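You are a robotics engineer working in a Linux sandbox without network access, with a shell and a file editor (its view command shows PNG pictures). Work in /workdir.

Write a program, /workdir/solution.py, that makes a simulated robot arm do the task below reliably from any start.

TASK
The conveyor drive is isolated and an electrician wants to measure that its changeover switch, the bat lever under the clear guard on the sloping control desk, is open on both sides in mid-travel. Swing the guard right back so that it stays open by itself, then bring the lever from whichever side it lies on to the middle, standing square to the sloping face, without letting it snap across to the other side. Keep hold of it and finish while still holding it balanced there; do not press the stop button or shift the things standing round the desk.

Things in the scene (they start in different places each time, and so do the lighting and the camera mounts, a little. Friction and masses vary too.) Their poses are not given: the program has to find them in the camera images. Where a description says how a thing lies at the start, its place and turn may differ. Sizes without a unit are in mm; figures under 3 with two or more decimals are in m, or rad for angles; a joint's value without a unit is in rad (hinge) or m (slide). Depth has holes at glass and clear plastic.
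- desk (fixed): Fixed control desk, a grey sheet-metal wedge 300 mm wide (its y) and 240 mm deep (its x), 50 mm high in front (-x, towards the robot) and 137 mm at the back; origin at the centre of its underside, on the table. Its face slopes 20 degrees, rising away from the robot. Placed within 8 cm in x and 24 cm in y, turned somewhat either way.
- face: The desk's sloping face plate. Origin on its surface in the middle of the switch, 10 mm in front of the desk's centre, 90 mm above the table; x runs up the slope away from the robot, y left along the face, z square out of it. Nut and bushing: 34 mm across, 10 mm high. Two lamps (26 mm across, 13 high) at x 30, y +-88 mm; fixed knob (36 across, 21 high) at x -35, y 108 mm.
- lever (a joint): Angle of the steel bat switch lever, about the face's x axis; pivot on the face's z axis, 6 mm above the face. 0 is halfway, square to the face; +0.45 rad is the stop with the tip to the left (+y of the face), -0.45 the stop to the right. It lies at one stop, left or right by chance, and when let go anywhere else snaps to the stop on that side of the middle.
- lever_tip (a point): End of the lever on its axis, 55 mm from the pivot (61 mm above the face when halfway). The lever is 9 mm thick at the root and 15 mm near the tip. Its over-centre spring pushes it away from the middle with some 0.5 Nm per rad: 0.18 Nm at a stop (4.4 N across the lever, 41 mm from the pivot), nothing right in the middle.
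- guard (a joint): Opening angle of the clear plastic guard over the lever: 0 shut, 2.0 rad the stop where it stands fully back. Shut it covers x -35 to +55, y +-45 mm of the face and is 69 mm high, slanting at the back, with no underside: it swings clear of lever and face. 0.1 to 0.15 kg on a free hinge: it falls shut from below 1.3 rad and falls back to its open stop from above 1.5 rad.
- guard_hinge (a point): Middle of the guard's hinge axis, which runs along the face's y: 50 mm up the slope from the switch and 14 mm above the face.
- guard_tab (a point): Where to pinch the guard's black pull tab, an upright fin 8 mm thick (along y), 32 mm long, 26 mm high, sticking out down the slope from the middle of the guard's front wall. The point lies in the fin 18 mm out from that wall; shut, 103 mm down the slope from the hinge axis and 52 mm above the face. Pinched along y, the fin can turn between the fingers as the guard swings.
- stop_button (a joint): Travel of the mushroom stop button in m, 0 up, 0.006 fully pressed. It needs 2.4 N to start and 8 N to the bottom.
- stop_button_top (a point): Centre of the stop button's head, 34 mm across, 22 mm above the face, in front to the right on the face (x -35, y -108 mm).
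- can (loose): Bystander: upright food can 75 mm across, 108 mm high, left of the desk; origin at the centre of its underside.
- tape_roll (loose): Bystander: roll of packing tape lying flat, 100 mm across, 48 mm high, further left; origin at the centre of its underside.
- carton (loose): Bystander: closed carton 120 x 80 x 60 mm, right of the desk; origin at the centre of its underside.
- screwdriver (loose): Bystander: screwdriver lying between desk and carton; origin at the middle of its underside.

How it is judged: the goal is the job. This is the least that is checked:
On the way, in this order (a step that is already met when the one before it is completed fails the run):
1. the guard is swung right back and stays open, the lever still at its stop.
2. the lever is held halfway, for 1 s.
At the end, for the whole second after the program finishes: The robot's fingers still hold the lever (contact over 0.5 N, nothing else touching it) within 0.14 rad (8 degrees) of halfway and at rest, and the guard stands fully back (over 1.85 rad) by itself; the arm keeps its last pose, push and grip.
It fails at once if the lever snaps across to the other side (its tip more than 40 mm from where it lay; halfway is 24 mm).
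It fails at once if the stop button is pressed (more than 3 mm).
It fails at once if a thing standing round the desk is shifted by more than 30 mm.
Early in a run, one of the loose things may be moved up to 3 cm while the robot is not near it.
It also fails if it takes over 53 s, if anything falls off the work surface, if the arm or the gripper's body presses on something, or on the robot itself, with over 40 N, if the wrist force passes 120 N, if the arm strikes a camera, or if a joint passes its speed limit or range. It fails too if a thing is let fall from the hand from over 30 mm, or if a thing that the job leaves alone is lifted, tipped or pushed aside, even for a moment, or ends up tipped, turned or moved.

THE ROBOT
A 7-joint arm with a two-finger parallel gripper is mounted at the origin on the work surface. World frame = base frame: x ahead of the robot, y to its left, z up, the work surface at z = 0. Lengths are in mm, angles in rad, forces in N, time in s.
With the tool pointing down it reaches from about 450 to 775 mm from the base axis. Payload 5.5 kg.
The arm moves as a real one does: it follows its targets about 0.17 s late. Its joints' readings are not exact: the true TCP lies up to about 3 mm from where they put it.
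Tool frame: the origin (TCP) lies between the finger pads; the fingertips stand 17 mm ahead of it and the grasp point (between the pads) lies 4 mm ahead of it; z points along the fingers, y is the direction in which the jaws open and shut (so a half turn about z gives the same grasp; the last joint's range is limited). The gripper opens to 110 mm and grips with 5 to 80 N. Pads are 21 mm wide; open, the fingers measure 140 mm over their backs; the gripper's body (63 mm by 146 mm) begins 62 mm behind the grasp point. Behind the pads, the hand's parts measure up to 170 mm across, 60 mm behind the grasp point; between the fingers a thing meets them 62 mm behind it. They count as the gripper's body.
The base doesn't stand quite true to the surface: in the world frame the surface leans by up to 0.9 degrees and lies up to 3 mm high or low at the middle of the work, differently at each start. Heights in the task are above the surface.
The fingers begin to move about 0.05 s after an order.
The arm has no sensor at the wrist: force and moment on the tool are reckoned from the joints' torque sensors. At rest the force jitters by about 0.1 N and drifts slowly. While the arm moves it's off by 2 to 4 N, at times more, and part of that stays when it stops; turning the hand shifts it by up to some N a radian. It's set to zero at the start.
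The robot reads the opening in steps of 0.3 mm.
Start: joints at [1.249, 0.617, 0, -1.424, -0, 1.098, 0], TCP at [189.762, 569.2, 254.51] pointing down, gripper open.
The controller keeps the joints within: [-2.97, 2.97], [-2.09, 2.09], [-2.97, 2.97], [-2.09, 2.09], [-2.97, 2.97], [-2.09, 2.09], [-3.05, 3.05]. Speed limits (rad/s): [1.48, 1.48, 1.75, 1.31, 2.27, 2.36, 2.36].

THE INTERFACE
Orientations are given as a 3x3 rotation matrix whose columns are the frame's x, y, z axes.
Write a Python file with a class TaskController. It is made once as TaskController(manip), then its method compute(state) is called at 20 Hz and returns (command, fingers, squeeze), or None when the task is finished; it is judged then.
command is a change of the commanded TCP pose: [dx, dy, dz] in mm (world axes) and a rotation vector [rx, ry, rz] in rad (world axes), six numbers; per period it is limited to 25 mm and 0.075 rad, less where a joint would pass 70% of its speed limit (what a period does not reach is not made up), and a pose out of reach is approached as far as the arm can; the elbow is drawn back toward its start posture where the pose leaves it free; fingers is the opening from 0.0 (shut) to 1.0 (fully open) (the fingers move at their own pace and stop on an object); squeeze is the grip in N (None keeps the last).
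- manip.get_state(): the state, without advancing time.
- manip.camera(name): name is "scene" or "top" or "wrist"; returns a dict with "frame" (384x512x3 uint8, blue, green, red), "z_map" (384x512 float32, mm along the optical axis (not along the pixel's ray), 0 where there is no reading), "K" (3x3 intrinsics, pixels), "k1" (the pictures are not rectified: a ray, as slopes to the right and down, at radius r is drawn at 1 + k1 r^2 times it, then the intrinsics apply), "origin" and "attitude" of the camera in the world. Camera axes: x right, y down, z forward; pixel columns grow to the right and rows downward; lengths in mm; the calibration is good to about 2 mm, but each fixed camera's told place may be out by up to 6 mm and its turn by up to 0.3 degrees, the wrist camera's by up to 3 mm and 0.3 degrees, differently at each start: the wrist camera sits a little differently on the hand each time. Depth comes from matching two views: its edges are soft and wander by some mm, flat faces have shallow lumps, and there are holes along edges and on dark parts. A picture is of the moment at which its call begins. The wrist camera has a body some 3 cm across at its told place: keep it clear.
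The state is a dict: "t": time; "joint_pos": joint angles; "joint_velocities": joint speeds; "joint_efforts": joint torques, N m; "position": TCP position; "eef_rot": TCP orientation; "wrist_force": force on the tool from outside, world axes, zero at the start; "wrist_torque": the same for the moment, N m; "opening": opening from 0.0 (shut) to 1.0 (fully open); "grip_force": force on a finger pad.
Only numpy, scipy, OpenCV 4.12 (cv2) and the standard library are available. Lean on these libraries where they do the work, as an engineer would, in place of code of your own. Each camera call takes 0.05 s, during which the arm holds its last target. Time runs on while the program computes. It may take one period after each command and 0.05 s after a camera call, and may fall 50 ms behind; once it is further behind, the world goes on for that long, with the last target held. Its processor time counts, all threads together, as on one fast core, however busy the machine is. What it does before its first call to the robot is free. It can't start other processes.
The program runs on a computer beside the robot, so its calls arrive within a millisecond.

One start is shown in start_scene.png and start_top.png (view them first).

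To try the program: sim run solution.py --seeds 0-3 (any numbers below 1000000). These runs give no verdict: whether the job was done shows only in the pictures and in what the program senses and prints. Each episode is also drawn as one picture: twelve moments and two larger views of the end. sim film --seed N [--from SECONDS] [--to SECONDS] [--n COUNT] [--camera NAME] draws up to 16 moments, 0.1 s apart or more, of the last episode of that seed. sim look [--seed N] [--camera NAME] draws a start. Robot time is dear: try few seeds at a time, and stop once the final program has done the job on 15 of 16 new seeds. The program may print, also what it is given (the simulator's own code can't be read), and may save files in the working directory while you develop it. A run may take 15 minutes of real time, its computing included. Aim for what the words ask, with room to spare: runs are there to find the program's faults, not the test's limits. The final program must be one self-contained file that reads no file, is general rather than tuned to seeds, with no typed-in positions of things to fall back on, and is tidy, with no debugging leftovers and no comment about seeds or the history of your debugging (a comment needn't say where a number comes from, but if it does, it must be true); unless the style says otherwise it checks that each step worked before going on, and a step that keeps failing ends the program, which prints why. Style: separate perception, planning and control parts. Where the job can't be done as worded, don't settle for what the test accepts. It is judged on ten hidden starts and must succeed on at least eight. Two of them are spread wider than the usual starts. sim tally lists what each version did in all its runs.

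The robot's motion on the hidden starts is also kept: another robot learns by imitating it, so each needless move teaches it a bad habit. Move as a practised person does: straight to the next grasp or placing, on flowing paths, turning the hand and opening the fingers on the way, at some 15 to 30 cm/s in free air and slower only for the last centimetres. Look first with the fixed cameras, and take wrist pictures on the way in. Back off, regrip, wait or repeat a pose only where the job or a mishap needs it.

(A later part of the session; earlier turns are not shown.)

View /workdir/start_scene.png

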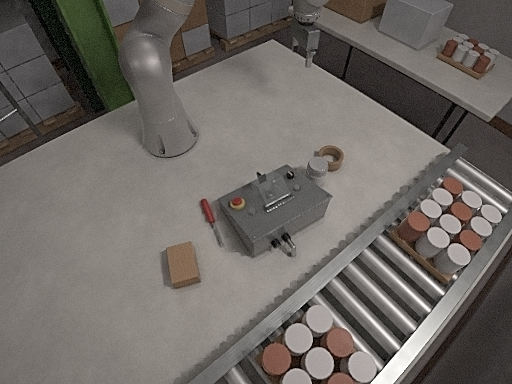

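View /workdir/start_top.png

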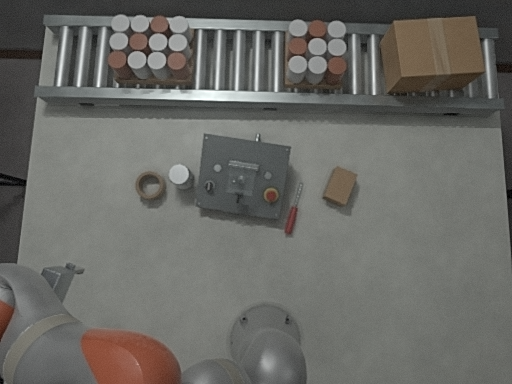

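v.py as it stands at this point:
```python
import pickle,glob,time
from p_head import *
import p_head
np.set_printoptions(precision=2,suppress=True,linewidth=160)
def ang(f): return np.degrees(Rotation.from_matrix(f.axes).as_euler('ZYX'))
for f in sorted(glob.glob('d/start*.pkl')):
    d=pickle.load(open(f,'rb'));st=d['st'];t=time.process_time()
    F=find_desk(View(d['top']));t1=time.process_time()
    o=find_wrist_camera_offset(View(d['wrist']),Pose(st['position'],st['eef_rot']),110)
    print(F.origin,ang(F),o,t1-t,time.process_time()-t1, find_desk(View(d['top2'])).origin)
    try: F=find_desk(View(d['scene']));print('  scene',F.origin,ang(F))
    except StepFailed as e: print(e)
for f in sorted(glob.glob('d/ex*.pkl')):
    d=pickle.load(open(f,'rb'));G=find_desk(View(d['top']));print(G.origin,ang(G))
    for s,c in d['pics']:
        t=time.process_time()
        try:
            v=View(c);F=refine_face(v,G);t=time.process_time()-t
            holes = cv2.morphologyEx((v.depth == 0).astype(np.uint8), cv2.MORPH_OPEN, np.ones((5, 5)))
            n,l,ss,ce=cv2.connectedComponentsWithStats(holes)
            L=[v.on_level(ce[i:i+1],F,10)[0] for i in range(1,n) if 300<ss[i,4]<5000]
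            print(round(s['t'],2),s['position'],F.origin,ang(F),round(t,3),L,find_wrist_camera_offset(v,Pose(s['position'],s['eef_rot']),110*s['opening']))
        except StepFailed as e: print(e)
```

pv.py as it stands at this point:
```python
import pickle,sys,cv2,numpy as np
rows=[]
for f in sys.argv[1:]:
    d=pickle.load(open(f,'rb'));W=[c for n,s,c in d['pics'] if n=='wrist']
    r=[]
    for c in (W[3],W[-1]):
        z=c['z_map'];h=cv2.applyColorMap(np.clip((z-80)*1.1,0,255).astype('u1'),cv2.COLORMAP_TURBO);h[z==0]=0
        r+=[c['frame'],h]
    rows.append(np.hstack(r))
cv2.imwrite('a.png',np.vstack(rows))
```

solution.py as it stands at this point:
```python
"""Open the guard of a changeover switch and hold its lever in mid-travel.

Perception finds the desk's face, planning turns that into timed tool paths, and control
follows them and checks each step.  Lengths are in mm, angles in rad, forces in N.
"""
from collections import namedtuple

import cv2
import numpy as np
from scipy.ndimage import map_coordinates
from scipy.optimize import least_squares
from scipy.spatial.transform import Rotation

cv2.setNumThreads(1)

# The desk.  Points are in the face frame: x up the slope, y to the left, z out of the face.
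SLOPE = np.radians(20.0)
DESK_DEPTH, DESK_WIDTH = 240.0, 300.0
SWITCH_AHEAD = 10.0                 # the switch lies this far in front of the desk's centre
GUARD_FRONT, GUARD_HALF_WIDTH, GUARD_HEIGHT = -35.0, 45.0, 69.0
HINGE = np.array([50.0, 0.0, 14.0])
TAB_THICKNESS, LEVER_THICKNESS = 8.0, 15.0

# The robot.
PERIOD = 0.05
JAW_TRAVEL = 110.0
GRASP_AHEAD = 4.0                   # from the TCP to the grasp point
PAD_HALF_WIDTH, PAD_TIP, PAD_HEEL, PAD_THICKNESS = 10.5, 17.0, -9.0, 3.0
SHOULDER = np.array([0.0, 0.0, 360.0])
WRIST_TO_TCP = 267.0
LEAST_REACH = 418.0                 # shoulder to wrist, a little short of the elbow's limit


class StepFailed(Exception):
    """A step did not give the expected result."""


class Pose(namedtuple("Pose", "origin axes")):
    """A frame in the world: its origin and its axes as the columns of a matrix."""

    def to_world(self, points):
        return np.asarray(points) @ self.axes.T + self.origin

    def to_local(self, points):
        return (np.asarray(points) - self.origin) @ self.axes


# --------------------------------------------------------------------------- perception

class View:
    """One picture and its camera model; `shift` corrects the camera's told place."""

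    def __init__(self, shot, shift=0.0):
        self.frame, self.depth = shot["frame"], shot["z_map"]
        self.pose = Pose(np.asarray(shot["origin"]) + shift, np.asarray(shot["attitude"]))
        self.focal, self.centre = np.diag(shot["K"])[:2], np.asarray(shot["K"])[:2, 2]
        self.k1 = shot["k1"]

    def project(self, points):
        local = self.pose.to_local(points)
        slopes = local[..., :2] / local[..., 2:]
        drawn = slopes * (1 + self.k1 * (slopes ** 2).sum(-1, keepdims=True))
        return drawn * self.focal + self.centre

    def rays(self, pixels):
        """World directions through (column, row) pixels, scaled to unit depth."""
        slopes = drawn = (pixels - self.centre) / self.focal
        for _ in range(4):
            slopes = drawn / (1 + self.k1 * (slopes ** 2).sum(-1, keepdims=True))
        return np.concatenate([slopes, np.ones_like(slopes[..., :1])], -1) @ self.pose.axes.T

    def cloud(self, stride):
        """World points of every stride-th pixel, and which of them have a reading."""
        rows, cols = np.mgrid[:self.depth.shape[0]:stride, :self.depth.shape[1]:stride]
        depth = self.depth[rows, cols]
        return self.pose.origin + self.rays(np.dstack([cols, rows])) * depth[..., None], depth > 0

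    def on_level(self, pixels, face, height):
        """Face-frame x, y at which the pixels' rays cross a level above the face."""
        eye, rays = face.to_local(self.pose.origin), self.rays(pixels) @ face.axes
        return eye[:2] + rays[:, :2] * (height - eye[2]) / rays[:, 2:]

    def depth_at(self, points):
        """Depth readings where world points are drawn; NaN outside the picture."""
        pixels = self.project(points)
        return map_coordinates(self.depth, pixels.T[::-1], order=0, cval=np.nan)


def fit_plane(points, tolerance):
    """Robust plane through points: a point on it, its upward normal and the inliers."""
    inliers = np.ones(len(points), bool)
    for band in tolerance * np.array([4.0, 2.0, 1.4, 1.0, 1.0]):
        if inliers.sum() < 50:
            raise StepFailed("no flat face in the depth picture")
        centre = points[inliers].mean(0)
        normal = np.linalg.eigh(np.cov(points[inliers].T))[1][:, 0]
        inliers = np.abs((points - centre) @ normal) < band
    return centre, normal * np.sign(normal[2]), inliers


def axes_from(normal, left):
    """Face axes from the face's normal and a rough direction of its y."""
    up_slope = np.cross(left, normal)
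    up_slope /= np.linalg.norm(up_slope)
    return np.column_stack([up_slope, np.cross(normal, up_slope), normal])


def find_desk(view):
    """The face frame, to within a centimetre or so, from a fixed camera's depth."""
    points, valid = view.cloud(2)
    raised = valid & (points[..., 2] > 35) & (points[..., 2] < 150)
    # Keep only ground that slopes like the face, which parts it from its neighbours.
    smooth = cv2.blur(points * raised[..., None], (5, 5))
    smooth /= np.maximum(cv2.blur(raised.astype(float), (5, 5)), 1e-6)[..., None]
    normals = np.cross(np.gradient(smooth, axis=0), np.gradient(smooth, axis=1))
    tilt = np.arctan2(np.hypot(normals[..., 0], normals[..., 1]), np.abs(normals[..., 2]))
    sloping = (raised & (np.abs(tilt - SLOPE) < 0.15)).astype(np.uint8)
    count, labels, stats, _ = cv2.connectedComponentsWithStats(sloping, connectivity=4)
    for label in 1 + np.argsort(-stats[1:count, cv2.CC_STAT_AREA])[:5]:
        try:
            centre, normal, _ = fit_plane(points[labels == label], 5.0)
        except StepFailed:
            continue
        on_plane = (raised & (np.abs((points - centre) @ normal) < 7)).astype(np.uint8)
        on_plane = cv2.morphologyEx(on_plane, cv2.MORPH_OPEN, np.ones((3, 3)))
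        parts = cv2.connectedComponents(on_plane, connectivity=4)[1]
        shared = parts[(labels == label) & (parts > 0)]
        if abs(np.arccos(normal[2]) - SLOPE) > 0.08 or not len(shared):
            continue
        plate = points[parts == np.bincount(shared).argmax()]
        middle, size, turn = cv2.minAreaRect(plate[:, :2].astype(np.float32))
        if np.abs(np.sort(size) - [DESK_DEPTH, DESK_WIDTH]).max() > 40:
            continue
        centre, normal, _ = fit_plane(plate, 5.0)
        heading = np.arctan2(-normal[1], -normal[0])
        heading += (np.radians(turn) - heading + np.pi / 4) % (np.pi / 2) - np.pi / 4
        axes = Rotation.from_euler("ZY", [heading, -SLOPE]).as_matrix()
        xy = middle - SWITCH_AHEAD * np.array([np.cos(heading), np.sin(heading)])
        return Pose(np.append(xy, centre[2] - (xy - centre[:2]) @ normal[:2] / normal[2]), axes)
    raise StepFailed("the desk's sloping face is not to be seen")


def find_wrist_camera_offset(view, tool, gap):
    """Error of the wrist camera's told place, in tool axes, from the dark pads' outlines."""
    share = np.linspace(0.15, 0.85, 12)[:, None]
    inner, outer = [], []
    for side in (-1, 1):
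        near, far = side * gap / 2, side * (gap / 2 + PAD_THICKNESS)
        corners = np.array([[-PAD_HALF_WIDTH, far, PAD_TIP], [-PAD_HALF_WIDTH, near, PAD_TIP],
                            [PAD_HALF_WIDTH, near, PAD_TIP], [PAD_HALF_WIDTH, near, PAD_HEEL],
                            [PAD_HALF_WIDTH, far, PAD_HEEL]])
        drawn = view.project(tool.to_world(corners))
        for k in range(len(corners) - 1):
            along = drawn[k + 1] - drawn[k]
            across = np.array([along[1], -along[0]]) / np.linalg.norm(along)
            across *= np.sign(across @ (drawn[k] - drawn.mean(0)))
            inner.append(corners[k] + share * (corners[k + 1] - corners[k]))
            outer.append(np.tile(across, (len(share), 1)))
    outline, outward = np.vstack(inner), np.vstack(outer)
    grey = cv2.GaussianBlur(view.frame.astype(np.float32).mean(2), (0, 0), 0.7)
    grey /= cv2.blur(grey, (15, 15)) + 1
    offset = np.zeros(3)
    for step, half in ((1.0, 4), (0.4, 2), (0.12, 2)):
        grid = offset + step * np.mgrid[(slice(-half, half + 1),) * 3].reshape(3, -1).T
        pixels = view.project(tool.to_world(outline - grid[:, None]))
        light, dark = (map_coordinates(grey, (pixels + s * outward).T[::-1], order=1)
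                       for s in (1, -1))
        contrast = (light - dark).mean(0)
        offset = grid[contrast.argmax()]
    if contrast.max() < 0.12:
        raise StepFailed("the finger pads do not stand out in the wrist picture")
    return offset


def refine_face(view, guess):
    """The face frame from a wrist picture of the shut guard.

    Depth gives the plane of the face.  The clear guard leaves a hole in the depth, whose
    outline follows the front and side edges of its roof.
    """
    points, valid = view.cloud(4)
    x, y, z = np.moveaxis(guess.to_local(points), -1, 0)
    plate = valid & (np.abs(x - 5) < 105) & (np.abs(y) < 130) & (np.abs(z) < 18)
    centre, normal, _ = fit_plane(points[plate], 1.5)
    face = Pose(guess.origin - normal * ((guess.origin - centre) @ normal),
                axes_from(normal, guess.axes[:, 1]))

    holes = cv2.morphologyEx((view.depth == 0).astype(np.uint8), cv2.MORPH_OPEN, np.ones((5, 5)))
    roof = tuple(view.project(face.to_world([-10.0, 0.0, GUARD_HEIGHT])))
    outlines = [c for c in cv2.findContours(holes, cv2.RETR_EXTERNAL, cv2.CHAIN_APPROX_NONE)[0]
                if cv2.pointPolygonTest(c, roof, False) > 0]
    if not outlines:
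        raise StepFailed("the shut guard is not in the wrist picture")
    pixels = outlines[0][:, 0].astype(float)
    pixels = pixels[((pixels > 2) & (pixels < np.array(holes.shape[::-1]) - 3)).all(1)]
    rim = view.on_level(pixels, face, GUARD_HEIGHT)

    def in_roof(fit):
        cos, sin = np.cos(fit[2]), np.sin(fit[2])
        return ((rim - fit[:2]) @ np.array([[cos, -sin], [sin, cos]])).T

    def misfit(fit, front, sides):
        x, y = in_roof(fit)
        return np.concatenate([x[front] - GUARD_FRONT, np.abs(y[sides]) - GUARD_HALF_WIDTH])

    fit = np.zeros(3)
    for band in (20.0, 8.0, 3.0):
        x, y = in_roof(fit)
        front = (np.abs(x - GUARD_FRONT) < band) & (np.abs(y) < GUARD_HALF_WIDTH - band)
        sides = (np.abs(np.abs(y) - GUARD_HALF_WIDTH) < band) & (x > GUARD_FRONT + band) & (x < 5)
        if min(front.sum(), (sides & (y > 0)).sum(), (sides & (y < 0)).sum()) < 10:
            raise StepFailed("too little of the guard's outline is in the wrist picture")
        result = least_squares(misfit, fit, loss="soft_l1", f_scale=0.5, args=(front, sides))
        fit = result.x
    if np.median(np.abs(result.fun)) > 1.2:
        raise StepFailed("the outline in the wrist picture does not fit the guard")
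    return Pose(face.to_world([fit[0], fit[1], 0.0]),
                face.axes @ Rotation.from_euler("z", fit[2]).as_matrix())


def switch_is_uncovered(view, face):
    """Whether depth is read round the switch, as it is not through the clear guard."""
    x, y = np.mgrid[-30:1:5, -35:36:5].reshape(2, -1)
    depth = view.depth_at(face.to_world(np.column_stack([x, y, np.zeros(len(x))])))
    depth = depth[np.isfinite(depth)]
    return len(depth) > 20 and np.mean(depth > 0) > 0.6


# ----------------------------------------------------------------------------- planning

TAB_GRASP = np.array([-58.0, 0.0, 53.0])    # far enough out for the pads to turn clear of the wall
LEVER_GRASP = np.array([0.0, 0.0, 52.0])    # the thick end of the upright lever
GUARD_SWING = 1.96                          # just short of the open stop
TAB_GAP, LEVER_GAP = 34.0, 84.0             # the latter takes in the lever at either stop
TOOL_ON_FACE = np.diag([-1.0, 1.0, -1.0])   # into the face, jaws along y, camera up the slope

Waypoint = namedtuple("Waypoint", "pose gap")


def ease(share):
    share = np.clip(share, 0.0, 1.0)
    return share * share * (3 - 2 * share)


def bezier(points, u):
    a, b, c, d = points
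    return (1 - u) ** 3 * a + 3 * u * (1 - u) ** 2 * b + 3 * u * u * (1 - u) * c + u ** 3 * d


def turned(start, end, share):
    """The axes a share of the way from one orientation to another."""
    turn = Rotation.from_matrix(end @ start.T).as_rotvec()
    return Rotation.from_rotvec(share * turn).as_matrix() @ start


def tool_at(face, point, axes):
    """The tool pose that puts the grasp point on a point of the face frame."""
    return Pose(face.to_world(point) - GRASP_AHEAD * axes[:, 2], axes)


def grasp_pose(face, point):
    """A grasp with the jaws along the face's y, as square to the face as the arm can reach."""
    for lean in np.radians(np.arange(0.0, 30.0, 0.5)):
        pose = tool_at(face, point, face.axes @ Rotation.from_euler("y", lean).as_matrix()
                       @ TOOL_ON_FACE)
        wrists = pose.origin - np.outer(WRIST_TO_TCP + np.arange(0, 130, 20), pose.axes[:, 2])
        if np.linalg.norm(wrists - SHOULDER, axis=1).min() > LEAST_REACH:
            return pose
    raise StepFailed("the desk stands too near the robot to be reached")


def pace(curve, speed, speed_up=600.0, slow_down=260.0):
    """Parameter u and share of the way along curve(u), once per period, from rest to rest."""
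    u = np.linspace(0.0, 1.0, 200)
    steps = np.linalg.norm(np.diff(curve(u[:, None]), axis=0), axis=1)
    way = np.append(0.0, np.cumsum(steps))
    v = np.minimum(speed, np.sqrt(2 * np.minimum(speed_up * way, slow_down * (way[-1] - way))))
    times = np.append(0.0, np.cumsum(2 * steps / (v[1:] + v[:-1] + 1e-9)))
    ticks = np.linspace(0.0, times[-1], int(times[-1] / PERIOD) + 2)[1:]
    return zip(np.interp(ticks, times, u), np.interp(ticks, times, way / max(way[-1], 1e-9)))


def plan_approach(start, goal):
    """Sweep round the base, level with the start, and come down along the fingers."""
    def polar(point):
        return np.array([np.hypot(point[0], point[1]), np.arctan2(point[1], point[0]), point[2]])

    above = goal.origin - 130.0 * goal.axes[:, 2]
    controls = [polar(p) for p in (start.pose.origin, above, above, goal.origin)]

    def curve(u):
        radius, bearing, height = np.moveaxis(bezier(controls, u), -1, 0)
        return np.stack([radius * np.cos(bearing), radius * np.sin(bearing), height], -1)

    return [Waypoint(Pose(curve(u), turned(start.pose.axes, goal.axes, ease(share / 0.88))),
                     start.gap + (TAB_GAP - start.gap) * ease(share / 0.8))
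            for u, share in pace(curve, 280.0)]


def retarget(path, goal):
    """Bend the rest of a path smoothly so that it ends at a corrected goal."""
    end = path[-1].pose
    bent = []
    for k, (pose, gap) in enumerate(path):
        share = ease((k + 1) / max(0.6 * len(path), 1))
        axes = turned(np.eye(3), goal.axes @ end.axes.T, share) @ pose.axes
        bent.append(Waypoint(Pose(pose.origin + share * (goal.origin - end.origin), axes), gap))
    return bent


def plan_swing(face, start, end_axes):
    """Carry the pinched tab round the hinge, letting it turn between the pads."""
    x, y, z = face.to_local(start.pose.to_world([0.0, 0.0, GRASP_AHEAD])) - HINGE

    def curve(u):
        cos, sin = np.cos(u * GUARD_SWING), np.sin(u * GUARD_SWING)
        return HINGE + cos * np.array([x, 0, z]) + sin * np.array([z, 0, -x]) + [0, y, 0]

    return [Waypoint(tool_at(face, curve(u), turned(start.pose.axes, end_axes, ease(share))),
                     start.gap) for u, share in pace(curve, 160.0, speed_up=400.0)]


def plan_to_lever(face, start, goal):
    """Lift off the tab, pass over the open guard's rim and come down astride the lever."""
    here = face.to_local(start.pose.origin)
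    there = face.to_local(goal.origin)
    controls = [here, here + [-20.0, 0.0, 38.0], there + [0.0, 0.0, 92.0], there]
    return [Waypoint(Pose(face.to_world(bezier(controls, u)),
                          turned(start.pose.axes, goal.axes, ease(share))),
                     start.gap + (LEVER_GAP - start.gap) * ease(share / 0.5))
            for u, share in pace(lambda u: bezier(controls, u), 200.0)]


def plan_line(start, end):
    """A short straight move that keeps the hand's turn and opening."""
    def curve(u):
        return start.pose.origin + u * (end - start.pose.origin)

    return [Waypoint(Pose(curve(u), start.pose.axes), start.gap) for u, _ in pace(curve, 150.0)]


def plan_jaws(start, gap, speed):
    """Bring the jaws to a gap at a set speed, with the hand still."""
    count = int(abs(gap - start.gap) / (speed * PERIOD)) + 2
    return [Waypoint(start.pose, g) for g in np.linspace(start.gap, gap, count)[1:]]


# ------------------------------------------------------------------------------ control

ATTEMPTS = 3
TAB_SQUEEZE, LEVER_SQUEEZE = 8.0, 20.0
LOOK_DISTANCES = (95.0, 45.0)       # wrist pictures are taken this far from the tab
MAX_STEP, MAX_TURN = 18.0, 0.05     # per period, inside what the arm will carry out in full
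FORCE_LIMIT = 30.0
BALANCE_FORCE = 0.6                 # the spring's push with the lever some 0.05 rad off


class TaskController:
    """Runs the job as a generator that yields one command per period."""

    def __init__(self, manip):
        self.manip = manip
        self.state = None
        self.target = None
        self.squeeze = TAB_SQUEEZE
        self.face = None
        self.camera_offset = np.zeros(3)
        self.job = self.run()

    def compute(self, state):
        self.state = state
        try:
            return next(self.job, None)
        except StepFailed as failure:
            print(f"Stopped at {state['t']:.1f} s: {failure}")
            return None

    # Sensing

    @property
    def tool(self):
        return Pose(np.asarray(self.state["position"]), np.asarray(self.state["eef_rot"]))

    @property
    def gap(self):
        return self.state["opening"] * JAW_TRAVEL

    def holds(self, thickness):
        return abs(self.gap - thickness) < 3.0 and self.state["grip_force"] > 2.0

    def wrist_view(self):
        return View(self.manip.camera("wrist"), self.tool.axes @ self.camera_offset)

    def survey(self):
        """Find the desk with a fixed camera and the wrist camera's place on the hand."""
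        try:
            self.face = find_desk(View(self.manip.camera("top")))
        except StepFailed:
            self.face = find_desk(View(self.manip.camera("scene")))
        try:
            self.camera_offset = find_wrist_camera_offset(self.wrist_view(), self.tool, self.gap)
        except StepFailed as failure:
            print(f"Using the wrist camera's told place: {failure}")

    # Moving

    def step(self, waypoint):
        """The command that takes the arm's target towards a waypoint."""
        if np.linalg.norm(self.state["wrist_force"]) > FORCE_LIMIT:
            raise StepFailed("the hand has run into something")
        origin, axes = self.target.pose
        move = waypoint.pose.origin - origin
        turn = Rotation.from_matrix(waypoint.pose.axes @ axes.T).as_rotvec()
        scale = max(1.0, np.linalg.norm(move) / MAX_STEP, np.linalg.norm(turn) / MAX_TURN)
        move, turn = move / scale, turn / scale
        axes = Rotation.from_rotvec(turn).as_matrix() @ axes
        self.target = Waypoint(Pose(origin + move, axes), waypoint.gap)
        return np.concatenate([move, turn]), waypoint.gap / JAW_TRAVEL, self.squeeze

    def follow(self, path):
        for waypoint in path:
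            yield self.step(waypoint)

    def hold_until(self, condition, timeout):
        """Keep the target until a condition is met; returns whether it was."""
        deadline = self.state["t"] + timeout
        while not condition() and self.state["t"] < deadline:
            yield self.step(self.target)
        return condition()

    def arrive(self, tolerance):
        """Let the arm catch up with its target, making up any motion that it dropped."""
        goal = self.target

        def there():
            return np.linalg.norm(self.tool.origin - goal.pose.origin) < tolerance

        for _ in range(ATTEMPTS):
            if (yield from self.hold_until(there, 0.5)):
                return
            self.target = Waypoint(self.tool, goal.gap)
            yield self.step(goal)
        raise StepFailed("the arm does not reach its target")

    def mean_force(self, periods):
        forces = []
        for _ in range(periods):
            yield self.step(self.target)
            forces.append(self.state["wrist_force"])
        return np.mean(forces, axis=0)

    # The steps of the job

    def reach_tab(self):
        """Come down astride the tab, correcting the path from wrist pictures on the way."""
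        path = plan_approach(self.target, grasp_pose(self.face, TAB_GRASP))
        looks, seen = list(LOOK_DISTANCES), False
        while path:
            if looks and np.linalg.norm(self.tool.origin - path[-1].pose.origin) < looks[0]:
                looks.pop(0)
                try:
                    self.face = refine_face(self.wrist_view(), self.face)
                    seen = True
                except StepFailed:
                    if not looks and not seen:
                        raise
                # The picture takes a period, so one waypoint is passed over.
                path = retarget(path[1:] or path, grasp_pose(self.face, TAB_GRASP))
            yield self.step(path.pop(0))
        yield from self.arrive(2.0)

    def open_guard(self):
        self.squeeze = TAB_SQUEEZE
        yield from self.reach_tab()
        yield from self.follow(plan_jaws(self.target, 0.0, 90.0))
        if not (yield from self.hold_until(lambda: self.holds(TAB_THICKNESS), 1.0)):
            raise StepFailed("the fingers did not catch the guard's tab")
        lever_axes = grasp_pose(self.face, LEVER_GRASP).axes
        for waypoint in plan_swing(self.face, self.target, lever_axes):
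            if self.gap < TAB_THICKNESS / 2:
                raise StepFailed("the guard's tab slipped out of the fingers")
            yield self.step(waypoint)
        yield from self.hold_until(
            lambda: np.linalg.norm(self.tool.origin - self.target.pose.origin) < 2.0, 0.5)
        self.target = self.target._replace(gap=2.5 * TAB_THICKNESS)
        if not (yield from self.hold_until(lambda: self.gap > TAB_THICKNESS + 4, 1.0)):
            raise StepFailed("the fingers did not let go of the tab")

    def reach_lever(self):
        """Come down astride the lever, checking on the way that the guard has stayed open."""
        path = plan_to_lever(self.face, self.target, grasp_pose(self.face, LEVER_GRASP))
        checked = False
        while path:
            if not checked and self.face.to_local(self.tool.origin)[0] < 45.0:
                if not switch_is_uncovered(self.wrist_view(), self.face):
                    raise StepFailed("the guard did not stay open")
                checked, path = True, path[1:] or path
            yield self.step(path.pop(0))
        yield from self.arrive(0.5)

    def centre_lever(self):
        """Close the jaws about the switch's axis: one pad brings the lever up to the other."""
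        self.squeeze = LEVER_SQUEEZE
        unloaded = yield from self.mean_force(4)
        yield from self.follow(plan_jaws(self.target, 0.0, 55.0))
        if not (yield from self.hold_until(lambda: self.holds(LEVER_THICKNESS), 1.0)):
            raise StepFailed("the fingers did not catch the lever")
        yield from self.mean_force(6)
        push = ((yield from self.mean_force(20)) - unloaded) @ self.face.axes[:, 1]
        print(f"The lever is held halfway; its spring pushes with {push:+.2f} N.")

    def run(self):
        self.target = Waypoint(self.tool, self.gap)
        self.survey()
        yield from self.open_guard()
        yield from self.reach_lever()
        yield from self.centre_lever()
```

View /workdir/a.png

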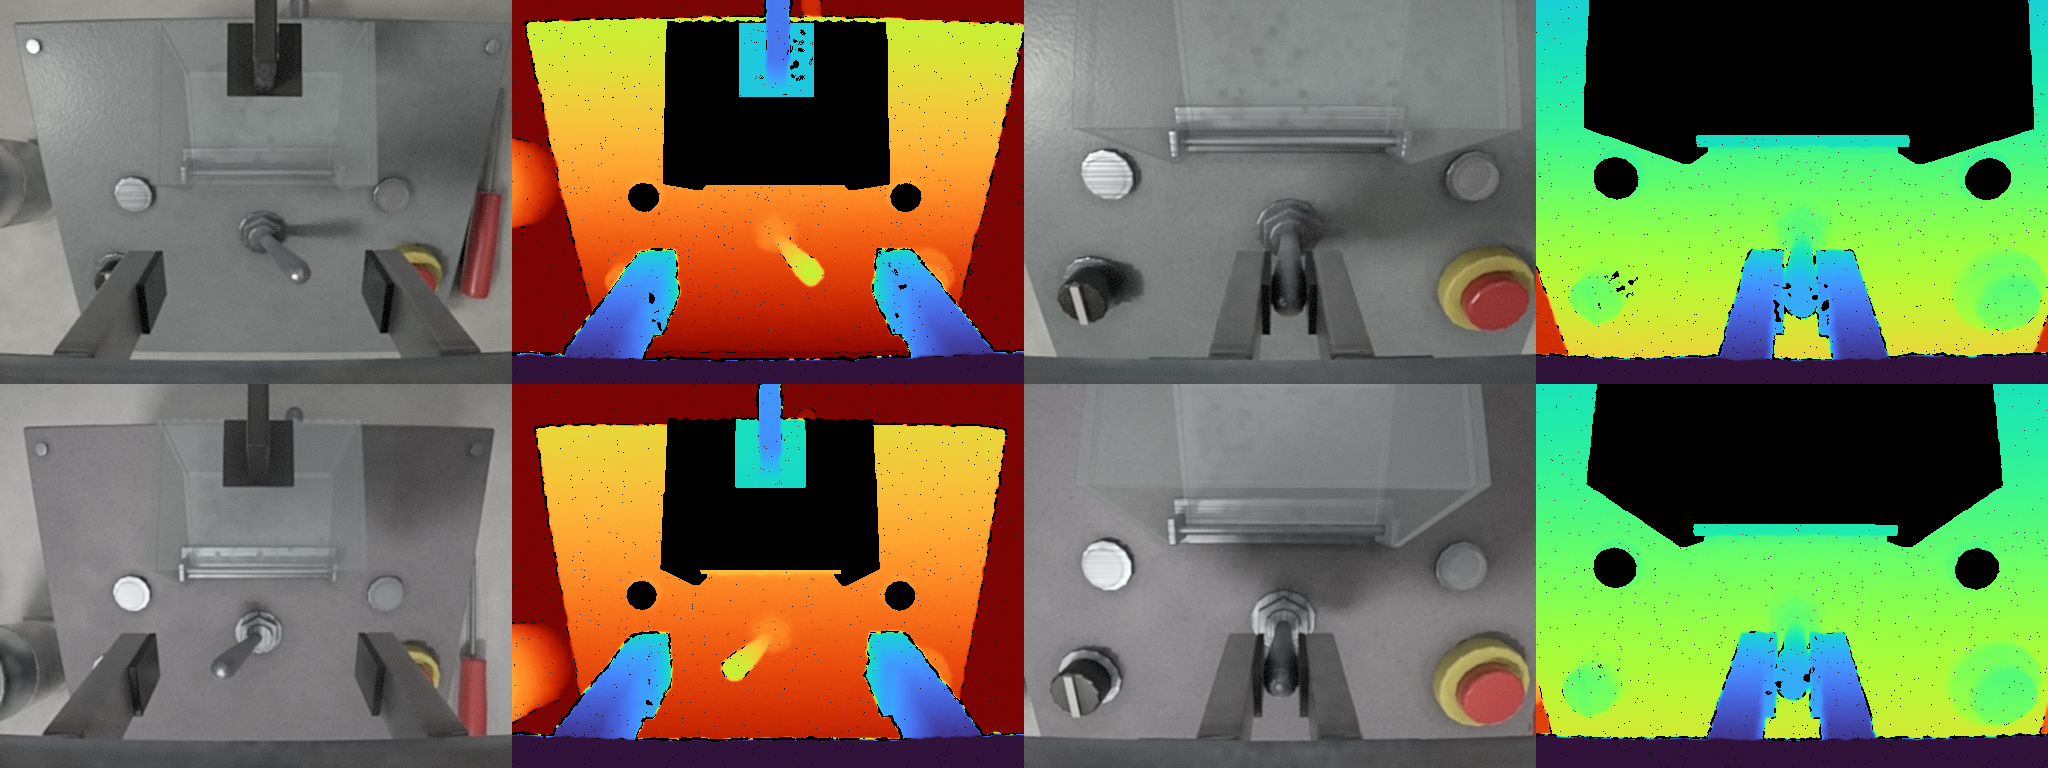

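```bash
cd /workdir; python3 - <<'E'
s=open('p_tail.py').read()
a=s.index('def switch_is_uncovered');b=s.index('# ----------------------------------------------------------------------------- planning')
s=s[:a]+'''def find_guard_angle(view, face):
    """The angle of the opened guard, from the depth of its tab's foot; None if not seen."""
    y, z = np.meshgrid([-11.0, -8.0, 8.0, 11.0], np.arange(40.0, 62.0, 3.0))
    foot = np.column_stack([np.full(y.size, GUARD_FRONT - 1.0), y.ravel(), z.ravel()])
    angles = np.arange(1.5, 2.2, 0.01)
    points = face.to_world(swung(foot, angles[:, None, None]))
    misfit = np.abs(view.depth_at(points) - view.pose.to_local(points)[..., 2])
    score = np.minimum(np.nan_to_num(misfit, nan=np.inf), 5.0).mean(1)
    return angles[score.argmin()] if score.min() < 4.0 else None


def find_switch_axis(view, face):
    """Face-frame y of the switch's axis, from the far half of its nut; None if not seen."""
    points, valid = view.cloud(2)
    x, y, z = face.to_local(points[valid]).T
    nut = (x > 0) & (np.hypot(x, y) < 24) & (z > 3) & (z < 16)
    return np.percentile(y[nut], [4, 96]).mean() if nut.sum() > 40 else None


'''+s[b:]
open('p_tail.py','w').write(s)
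s=open('p_head.py').read()
s=s.replace('''

# --------------------------------------------------------------------------- perception''','''

def swung(points, angle):
    """Where points of the shut guard lie, in the face frame, with the guard at an angle."""
    arm = points - HINGE
    return (HINGE + arm * [0, 1, 0] + np.cos(angle) * arm * [1, 0, 1]
            + np.sin(angle) * arm[..., ::-1] * [1, 0, -1])


# --------------------------------------------------------------------------- perception''')
s=s.replace("return map_coordinates(self.depth, pixels.T[::-1], order=0, cval=np.nan)","return map_coordinates(self.depth, pixels.T[::-1], order=0, cval=np.nan).T")
s=s.replace('''        on_plane = (raised & (np.abs((points - centre) @ normal) < 7)).astype(np.uint8)
''','''        near = cv2.dilate((labels == label).astype(np.uint8), np.ones((7, 7)))
        on_plane = near & raised & (np.abs((points - centre) @ normal) < 7)
''')
open('p_head.py','w').write(s)
E
cat p_head.py p_tail.py > solution.py
cat > ev.py <<'E'
import pickle,sys,glob
from solution import *
np.set_printoptions(precision=2,suppress=True,linewidth=160)
for f in sys.argv[1:]:
    d=pickle.load(open(f,'rb'));W=[(s,c) for n,s,c in d['pics'] if n=='wrist'];F=Pose(*d['log'][-1]['face'])
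    V=[View(c,s['eef_rot']@d['off']) for s,c in W]
    out=[]
    for v in (V[3],V[-1]):
        holes = cv2.morphologyEx((v.depth == 0).astype(np.uint8), cv2.MORPH_OPEN, np.ones((5, 5)))
        n,l,ss,ce=cv2.connectedComponentsWithStats(holes)
        L=[v.on_level(ce[i:i+1],F,7)[0] for i in range(1,n) if 400<ss[i,4]<5000]
        L=[p for p in L if abs(abs(p[1])-88)<6 and abs(p[0]-30)<6]
        out+=[np.mean(L,0) if len(L)==2 else None,np.round(find_switch_axis(v,F) or 99,2)]
    s=d['log'][-1]['st']
    lean=np.degrees(np.arccos(-s['eef_rot'][:,2]@F.axes[:,2]))
    print(f[2:],'guard %.2f'%(find_guard_angle(V[3],F) or 0),'lamps/nut',*out,'tcp y %.1f'%F.to_local(s['position'])[1],'lean %.0f'%lean,'gap %.1f'%(110*s['opening']))
E
python3 ev.py d/run*; OMP_NUM_THREADS=1 python3 v.py | head -12
cat > reach.py <<'E'
from solution import *
st=Waypoint(Pose(np.array([189.8,569.2,254.5]),np.array([[-.3163,-.9487,0],[-.9487,.3163,0],[0,0,-1]])),110)
for x in (455,470,485,520,600):
  for y,yaw in ((0,0),(0,.6),(200,-.6),(-200,.6),(200,.5)):
    F=Pose(np.array([x,y,90.]),Rotation.from_euler('ZY',[yaw,-SLOPE]).as_matrix())
    try: g=grasp_pose(F,TAB_GRASP);l=grasp_pose(F,LEVER_GRASP)
    except StepFailed as e: print(x,y,e);continue
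    a=plan_approach(st,g);b=plan_swing(F,a[-1],l.axes);c=plan_to_lever(F,b[-1],l)
    lean=lambda p:round(np.degrees(np.arccos(min(1,-p.axes[:,2]@F.axes[:,2]))))
    print(x,y,yaw,lean(g),lean(l),[round(min(np.linalg.norm(w.pose.origin-267*w.pose.axes[:,2]-SHOULDER) for w in p)) for p in (a,b,c)],len(a))
E
python3 reach.py
```

```text
run_502_-58.pkl guard 1.98 lamps/nut [28.84 -0.04] -0.57 [28.89 -1.12] -1.4 tcp y -0.0 lean 6 gap 14.1
run_552_57.pkl guard 1.99 lamps/nut [28.83 -0.12] -0.61 [28.95 -1.  ] -0.27 tcp y 0.0 lean 0 gap 14.1
[503.83 -56.48  92.69] [  1.68 -20.     0.  ] [-2.    2.4   2.64] 0.013365555000000001 0.015249603999999972 [505.1  -56.8   93.04]
  scene [502.66 -60.35 100.51] [ -1.88 -20.    -0.  ]
[509.93   5.04  88.7 ] [-27.86 -20.     0.  ] [-2.6   1.88  1.24] 0.010129025999999985 0.013874075000000041 [507.54   4.54  88.09]
  scene [502.73   8.03  85.21] [-26.69 -20.     0.  ]
[545.96  64.82  85.7 ] [ -6.05 -20.     0.  ] [-1.48 -0.6   2.04] 0.009151116000000015 0.01237766600000001 [545.29  67.61  85.52]
  scene [553.51  54.54  88.42] [ -7.31 -20.     0.  ]
[487.28   2.73  90.72] [-12.31 -20.     0.  ] [-0.12  1.48  2.76] 0.009976726999999963 0.013857204000000012 [488.76   2.37  91.24]
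  scene [489.03   5.81  82.36] [-11.65 -20.     0.  ]
[496.39   9.78  86.38] [ -6.8 -20.    0. ] [ 0.12  1.48 -1.  ] 0.009007026000000029 0.012938995000000009 [496.34  11.11  86.69]
  scene [497.44  13.16  92.84] [ -8.06 -20.     0.  ]
[509.39 147.26  93.15] [ -7.89 -20.     0.  ] [ 1.64  2.12 -0.08] 0.010500206000000012 0.014250193999999994 [510.97 147.45  94.03]
  scene [518.15 147.63  89.4 ] [ -9.68 -20.     0.  ]
455 0 0 28 16 [419, 419, 417] 69
455 0 0.6 26 14 [418, 418, 417] 72
455 200 -0.6 0 0 [433, 433, 450] 49
455 -200 0.6 0 0 [433, 433, 450] 91
455 200 0.5 19 8 [419, 419, 421] 56
470 0 0 25 13 [420, 420, 417] 69
470 0 0.6 22 10 [419, 419, 417] 72
470 200 -0.6 0 0 [444, 444, 462] 49
470 -200 0.6 0 0 [444, 444, 462] 91
470 200 0.5 16 5 [419, 419, 423] 56
485 0 0 21 10 [418, 418, 418] 69
485 0 0.6 18 6 [419, 419, 420] 73
485 200 -0.6 0 0 [455, 456, 474] 50
485 -200 0.6 0 0 [455, 456, 474] 91
485 200 0.5 13 3 [420, 421, 427] 57
520 0 0 14 4 [420, 420, 424] 69
520 0 0.6 8 0 [419, 421, 433] 74
520 200 -0.6 0 0 [482, 483, 503] 51
520 -200 0.6 0 0 [482, 483, 503] 91
520 200 0.5 7 0 [421, 426, 446] 58
600 0 0 1 0 [426, 439, 487] 71
600 0 0.6 0 0 [463, 473, 512] 76
600 200 -0.6 0 0 [546, 549, 573] 55
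600 -200 0.6 0 0 [533, 549, 573] 92
600 200 0.5 0 0 [454, 471, 522] 61
```

```bash
cd /workdir; python3 - <<'E'
s=open('p_tail.py').read()
def cut(s,a,b,new):
    i=s.index(a);j=s.index(b,i) if b else len(s)
    return s[:i]+new+s[j:]
s=cut(s,'def find_switch_axis','# -------','''def find_switch_axis(view, face):
    """Face-frame y of the switch, midway between the lamps' depth holes; None if not seen."""
    x, y = np.mgrid[-18:0:0.5, -20:20.1:0.25]
    middles = []
    for side in (-1, 1):
        window = np.stack([x, y, np.zeros_like(x)], -1) + LAMP * [1, side, 1]
        hole = (view.depth_at(face.to_world(window)) == 0).astype(np.uint8)
        hole = cv2.morphologyEx(hole, cv2.MORPH_OPEN, np.ones((5, 9))) > 0
        if not 0.2 < hole.mean() < 0.7:
            return None
        middles.append(y[hole].mean())
    return np.mean(middles)


''')
s=s.replace('[-58.0, 0.0, 53.0]','[-58.0, 0.0, 54.0]').replace('TAB_GAP, LEVER_GAP = 34.0','TAB_GAP, LEVER_GAP = 30.0')
s=s.replace('''GUARD_SWING = 1.96 ''','''LOOKOUT = np.array([45.0, 0.0, 135.0])      # clear of the guard, and in sight of its open tab
GUARD_SWING = 1.96 ''')
s=cut(s,'def plan_swing','def plan_jaws','''def plan_swing(face, start, end_axes):
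    """Carry the pinched tab round the hinge, letting it turn between the pads."""
    pinch = face.to_local(start.pose.to_world([0.0, 0.0, GRASP_AHEAD]))

    def curve(u):
        return swung(pinch, u * GUARD_SWING)

    return [Waypoint(tool_at(face, curve(u), turned(start.pose.axes, end_axes, ease(share))),
                     start.gap) for u, share in pace(curve, 160.0, speed_up=400.0)]


def plan_hop(face, start, goal, gap):
    """Lift away from the face, pass over the guard and come down square on a goal."""
    here, there = face.to_local(start.pose.origin), face.to_local(goal.origin)
    lift = np.append(here[:2] + 0.16 * (there - here)[:2], max(here[2], 142.0))
    controls = [here, lift, np.append(there[:2], 148.0), there]
    return [Waypoint(Pose(face.to_world(bezier(controls, u)),
                          turned(start.pose.axes, goal.axes, ease(share))),
                     start.gap + (gap - start.gap) * ease(share / 0.5))
            for u, share in pace(lambda u: bezier(controls, u), 200.0)]


''')
s=cut(s,'ATTEMPTS = 3','class TaskC','''ATTEMPTS = 3
TAB_SQUEEZE, LEVER_SQUEEZE = 8.0, 20.0
LOOK_DISTANCES = (95.0, 45.0)       # wrist pictures are taken this far from the tab
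MAX_STEP, MAX_TURN = 18.0, 0.05     # per period, inside what the arm will carry out in full
FORCE_LIMIT = 38.0
GUARD_BACK = 1.9                    # the least angle that counts as fully back
LEVER_SQUARE = 0.03                 # the most that the held lever may lean
HOLD_TIME = 1.2


''')
s=s.replace('''        self.face = None
''','''        self.force_limit = FORCE_LIMIT
        self.face = None
''').replace('> FORCE_LIMIT:','> self.force_limit:')
s=s.replace('''    def wrist_view(self):''','''    def distance_to(self, waypoint):
        return np.linalg.norm(self.tool.origin - waypoint.pose.origin)

    def wrist_view(self):''')
s=s.replace('''    def survey(self):''','''    def guard_is_back(self):
        return (find_guard_angle(self.wrist_view(), self.face) or 0.0) > GUARD_BACK

    def sight_switch(self):
        """Shift the face frame sideways onto the switch as seen now; returns whether seen."""
        y = find_switch_axis(self.wrist_view(), self.face)
        if y is not None:
            self.face = self.face._replace(origin=self.face.to_world([0.0, y, 0.0]))
        return y is not None

    def survey(self):''')
s=cut(s,'    def arrive','    # The steps','''    def arrive(self, tolerance):
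        """Let the arm catch up with its target, making up any motion that it dropped."""
        goal = self.target
        for _ in range(ATTEMPTS):
            if (yield from self.hold_until(lambda: self.distance_to(goal) < tolerance, 0.6)):
                return
            self.target = Waypoint(self.tool, goal.gap)
            yield self.step(goal)
        raise StepFailed("the arm does not reach its target")

''')
s=s.replace("np.linalg.norm(self.tool.origin - path[-1].pose.origin) < looks[0]","self.distance_to(path[-1]) < looks[0]")
s=cut(s,'    def open_guard',None,'''    def open_guard(self):
        """Pinch the tab, swing the guard right back and let go."""
        yield from self.reach_tab()
        yield from self.follow(plan_jaws(self.target, 0.0, 90.0))
        if not (yield from self.hold_until(lambda: self.holds(TAB_THICKNESS), 1.0)):
            raise StepFailed("the fingers did not catch the guard's tab")
        lever_axes = grasp_pose(self.face, LEVER_GRASP).axes
        for waypoint in plan_swing(self.face, self.target, lever_axes):
            if self.gap < TAB_THICKNESS / 2:
                raise StepFailed("the guard's tab slipped out of the fingers")
            yield self.step(waypoint)
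        yield from self.hold_until(lambda: self.distance_to(self.target) < 2.0, 0.5)
        self.target = self.target._replace(gap=2.5 * TAB_THICKNESS)
        if not (yield from self.hold_until(lambda: self.gap > TAB_THICKNESS + 4, 1.0)):
            raise StepFailed("the fingers did not let go of the tab")

    def reach_lever(self):
        """Come down astride the lever, checking on the way that the guard has stayed back."""
        path = plan_hop(self.face, self.target, grasp_pose(self.face, LEVER_GRASP), LEVER_GAP)
        checked = False
        while path:
            if not checked and self.face.to_local(self.tool.origin)[0] < LOOKOUT[0] + 10:
                if not self.guard_is_back():
                    raise StepFailed("the guard did not stay fully back")
                checked, path = True, path[1:] or path
            yield self.step(path.pop(0))
        yield from self.arrive(2.0)

    def back_off(self):
        """After a mishap, let go and rise to where the guard can be seen."""
        self.force_limit = np.inf
        self.target = self.target._replace(gap=max(self.gap, TAB_GAP))
        yield from self.hold_until(lambda: self.gap > TAB_GAP - 5, 0.5)
        lookout = grasp_pose(self.face, LOOKOUT)
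        yield from self.follow(plan_hop(self.face, self.target, lookout, self.target.gap))
        self.force_limit = FORCE_LIMIT
        yield from self.arrive(1.0)

    def uncover_lever(self):
        """Get the guard back and the open jaws astride the lever, retrying after a mishap."""
        for attempt in range(ATTEMPTS):
            try:
                if attempt == 0 or not self.guard_is_back():
                    yield from self.open_guard()
                return (yield from self.reach_lever())
            except StepFailed as failure:
                print(f"Attempt {attempt + 1} failed: {failure}")
                yield from self.back_off()
        raise StepFailed(f"the lever was not reached in {ATTEMPTS} attempts")

    def centre_lever(self):
        """Close the jaws about the switch's axis.

        One pad brings the lever up while the other comes to meet it in the middle, so it
        cannot snap across.
        """
        self.squeeze = LEVER_SQUEEZE
        self.sight_switch()
        closing = plan_jaws(self.target, 0.0, 55.0)
        yield from self.follow(retarget(closing, self.on_switch_axis()))
        if not (yield from self.hold_until(lambda: self.holds(LEVER_THICKNESS), 1.5)):
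            raise StepFailed(f"the jaws, {self.gap:.0f} mm apart, do not hold the lever")

    def on_switch_axis(self):
        return tool_at(self.face, LEVER_GRASP, self.target.pose.axes)

    def hold_lever(self):
        """Check that the lever stands square, trimming it if not, and keep it there."""
        for _ in range(ATTEMPTS):
            seen = self.sight_switch()
            lean = self.face.to_local(self.tool.origin)[1] / LEVER_RADIUS
            if abs(lean) < LEVER_SQUARE:
                break
            yield from self.follow(retarget([self.target] * 12, self.on_switch_axis()))
        else:
            raise StepFailed(f"the held lever keeps leaning, last by {lean:+.3f} rad")
        if (yield from self.hold_until(lambda: not self.holds(LEVER_THICKNESS), HOLD_TIME)):
            raise StepFailed("the lever slipped out of the fingers")
        basis = "seen against the lamps" if seen else "by the arm's pose, lamps not seen"
        print(f"Guard back; lever held {lean:+.3f} rad from halfway ({basis}).")

    def run(self):
        self.target = Waypoint(self.tool, self.gap)
        self.survey()
        yield from self.uncover_lever()
        yield from self.centre_lever()
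        yield from self.hold_lever()
''')
open('p_tail.py','w').write(s)
s=open('p_head.py').read()
s=s.replace('''TAB_THICKNESS, LEVER_THICKNESS = 8.0, 15.0
''','''LAMP = np.array([30.0, 88.0, 7.0])  # the middle of the left lamp
TAB_THICKNESS, LEVER_THICKNESS = 8.0, 15.0
LEVER_RADIUS = 47.5                 # from the lever's pivot to its thickest part
''')
open('p_head.py','w').write(s)
E
cat p_head.py p_tail.py > solution.py; cat solution.py dbg_tail.py > dbg.py; python3 ev.py d/run*; mkdir -p old; mv d/run* old/;  sim run dbg.py --seeds 2-5; python3 ev.py d/run*; python3 pv.py d/run*
```

View /workdir/a.png

```text
run_502_-58.pkl guard 1.98 lamps/nut [28.84 -0.04] -0.04 [28.89 -1.12] -1.12 tcp y -0.0 lean 6 gap 14.1
run_552_57.pkl guard 1.99 lamps/nut [28.83 -0.12] -0.14 [28.95 -1.  ] -1.0 tcp y 0.0 lean 0 gap 14.1
seed 2: ran (11.85 s)
  peaks (forces smoothed over 0.04 s; joint_speed as a share of its limit): {'wrist_N': 14.98, 'joint_speed': 0.38}
  printed:
    Guard back; lever held +0.003 rad from halfway (seen against the lamps).
    /workdir/d/run_504_2.pkl yaw -27.1 off [-2.7  1.9  1.1] tcp [ 0.3  0.1 56. ] gap 14.1 q4min -2.069
seed 3: ran (11.95 s)
  peaks (forces smoothed over 0.04 s; joint_speed as a share of its limit): {'wrist_N': 11.21, 'joint_speed': 0.42}
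  printed:
    Guard back; lever held +0.001 rad from halfway (seen against the lamps).
    /workdir/d/run_491_5.pkl yaw -11.5 off [-0.4  1.5  2.4] tcp [ 0.7  0.  56. ] gap 14.1 q4min -2.07
seed 4: ran (11.9 s)
  peaks (forces smoothed over 0.04 s; joint_speed as a share of its limit): {'wrist_N': 13.21, 'joint_speed': 0.43}
  printed:
    Guard back; lever held +0.005 rad from halfway (seen against the lamps).
    /workdir/d/run_504_10.pkl yaw -6.9 off [ 0.   1.6 -1. ] tcp [ 0.4  0.3 56. ] gap 14.1 q4min -2.067
seed 5: ran (11.4 s)
  peaks (forces smoothed over 0.04 s; joint_speed as a share of its limit): {'wrist_N': 14.24, 'joint_speed': 0.39}
  printed:
    Guard back; lever held +0.003 rad from halfway (seen against the lamps).
    /workdir/d/run_515_148.pkl yaw -7.8 off [ 1.6  2.1 -0.1] tcp [ 0.   0.1 56. ] gap 14.1 q4min -2.068
seed 2 drawn, picture: /workdir/pics/film_15_2.png
seed 3 drawn, picture: /workdir/pics/film_15_3.png
seed 4 drawn, picture: /workdir/pics/film_15_4.png
seed 5 drawn, picture: /workdir/pics/film_15_5.png
4 run
run_491_5.pkl guard 1.98 lamps/nut [28.36  1.13] 1.05 [28.81  0.01] -0.01 tcp y 0.0 lean 9 gap 14.1
run_504_10.pkl guard 1.98 lamps/nut [28.56  0.98] 0.92 [28.72  0.03] 0.0 tcp y 0.3 lean 5 gap 14.1
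run_504_2.pkl guard 1.97 lamps/nut [28.99  0.52] 0.44 [29.26 -0.01] 0.01 tcp y 0.1 lean 3 gap 14.1
run_515_148.pkl guard 1.99 lamps/nut [28.76  0.67] 0.51 [28.98  0.  ] -0.0 tcp y 0.1 lean 0 gap 14.1
```

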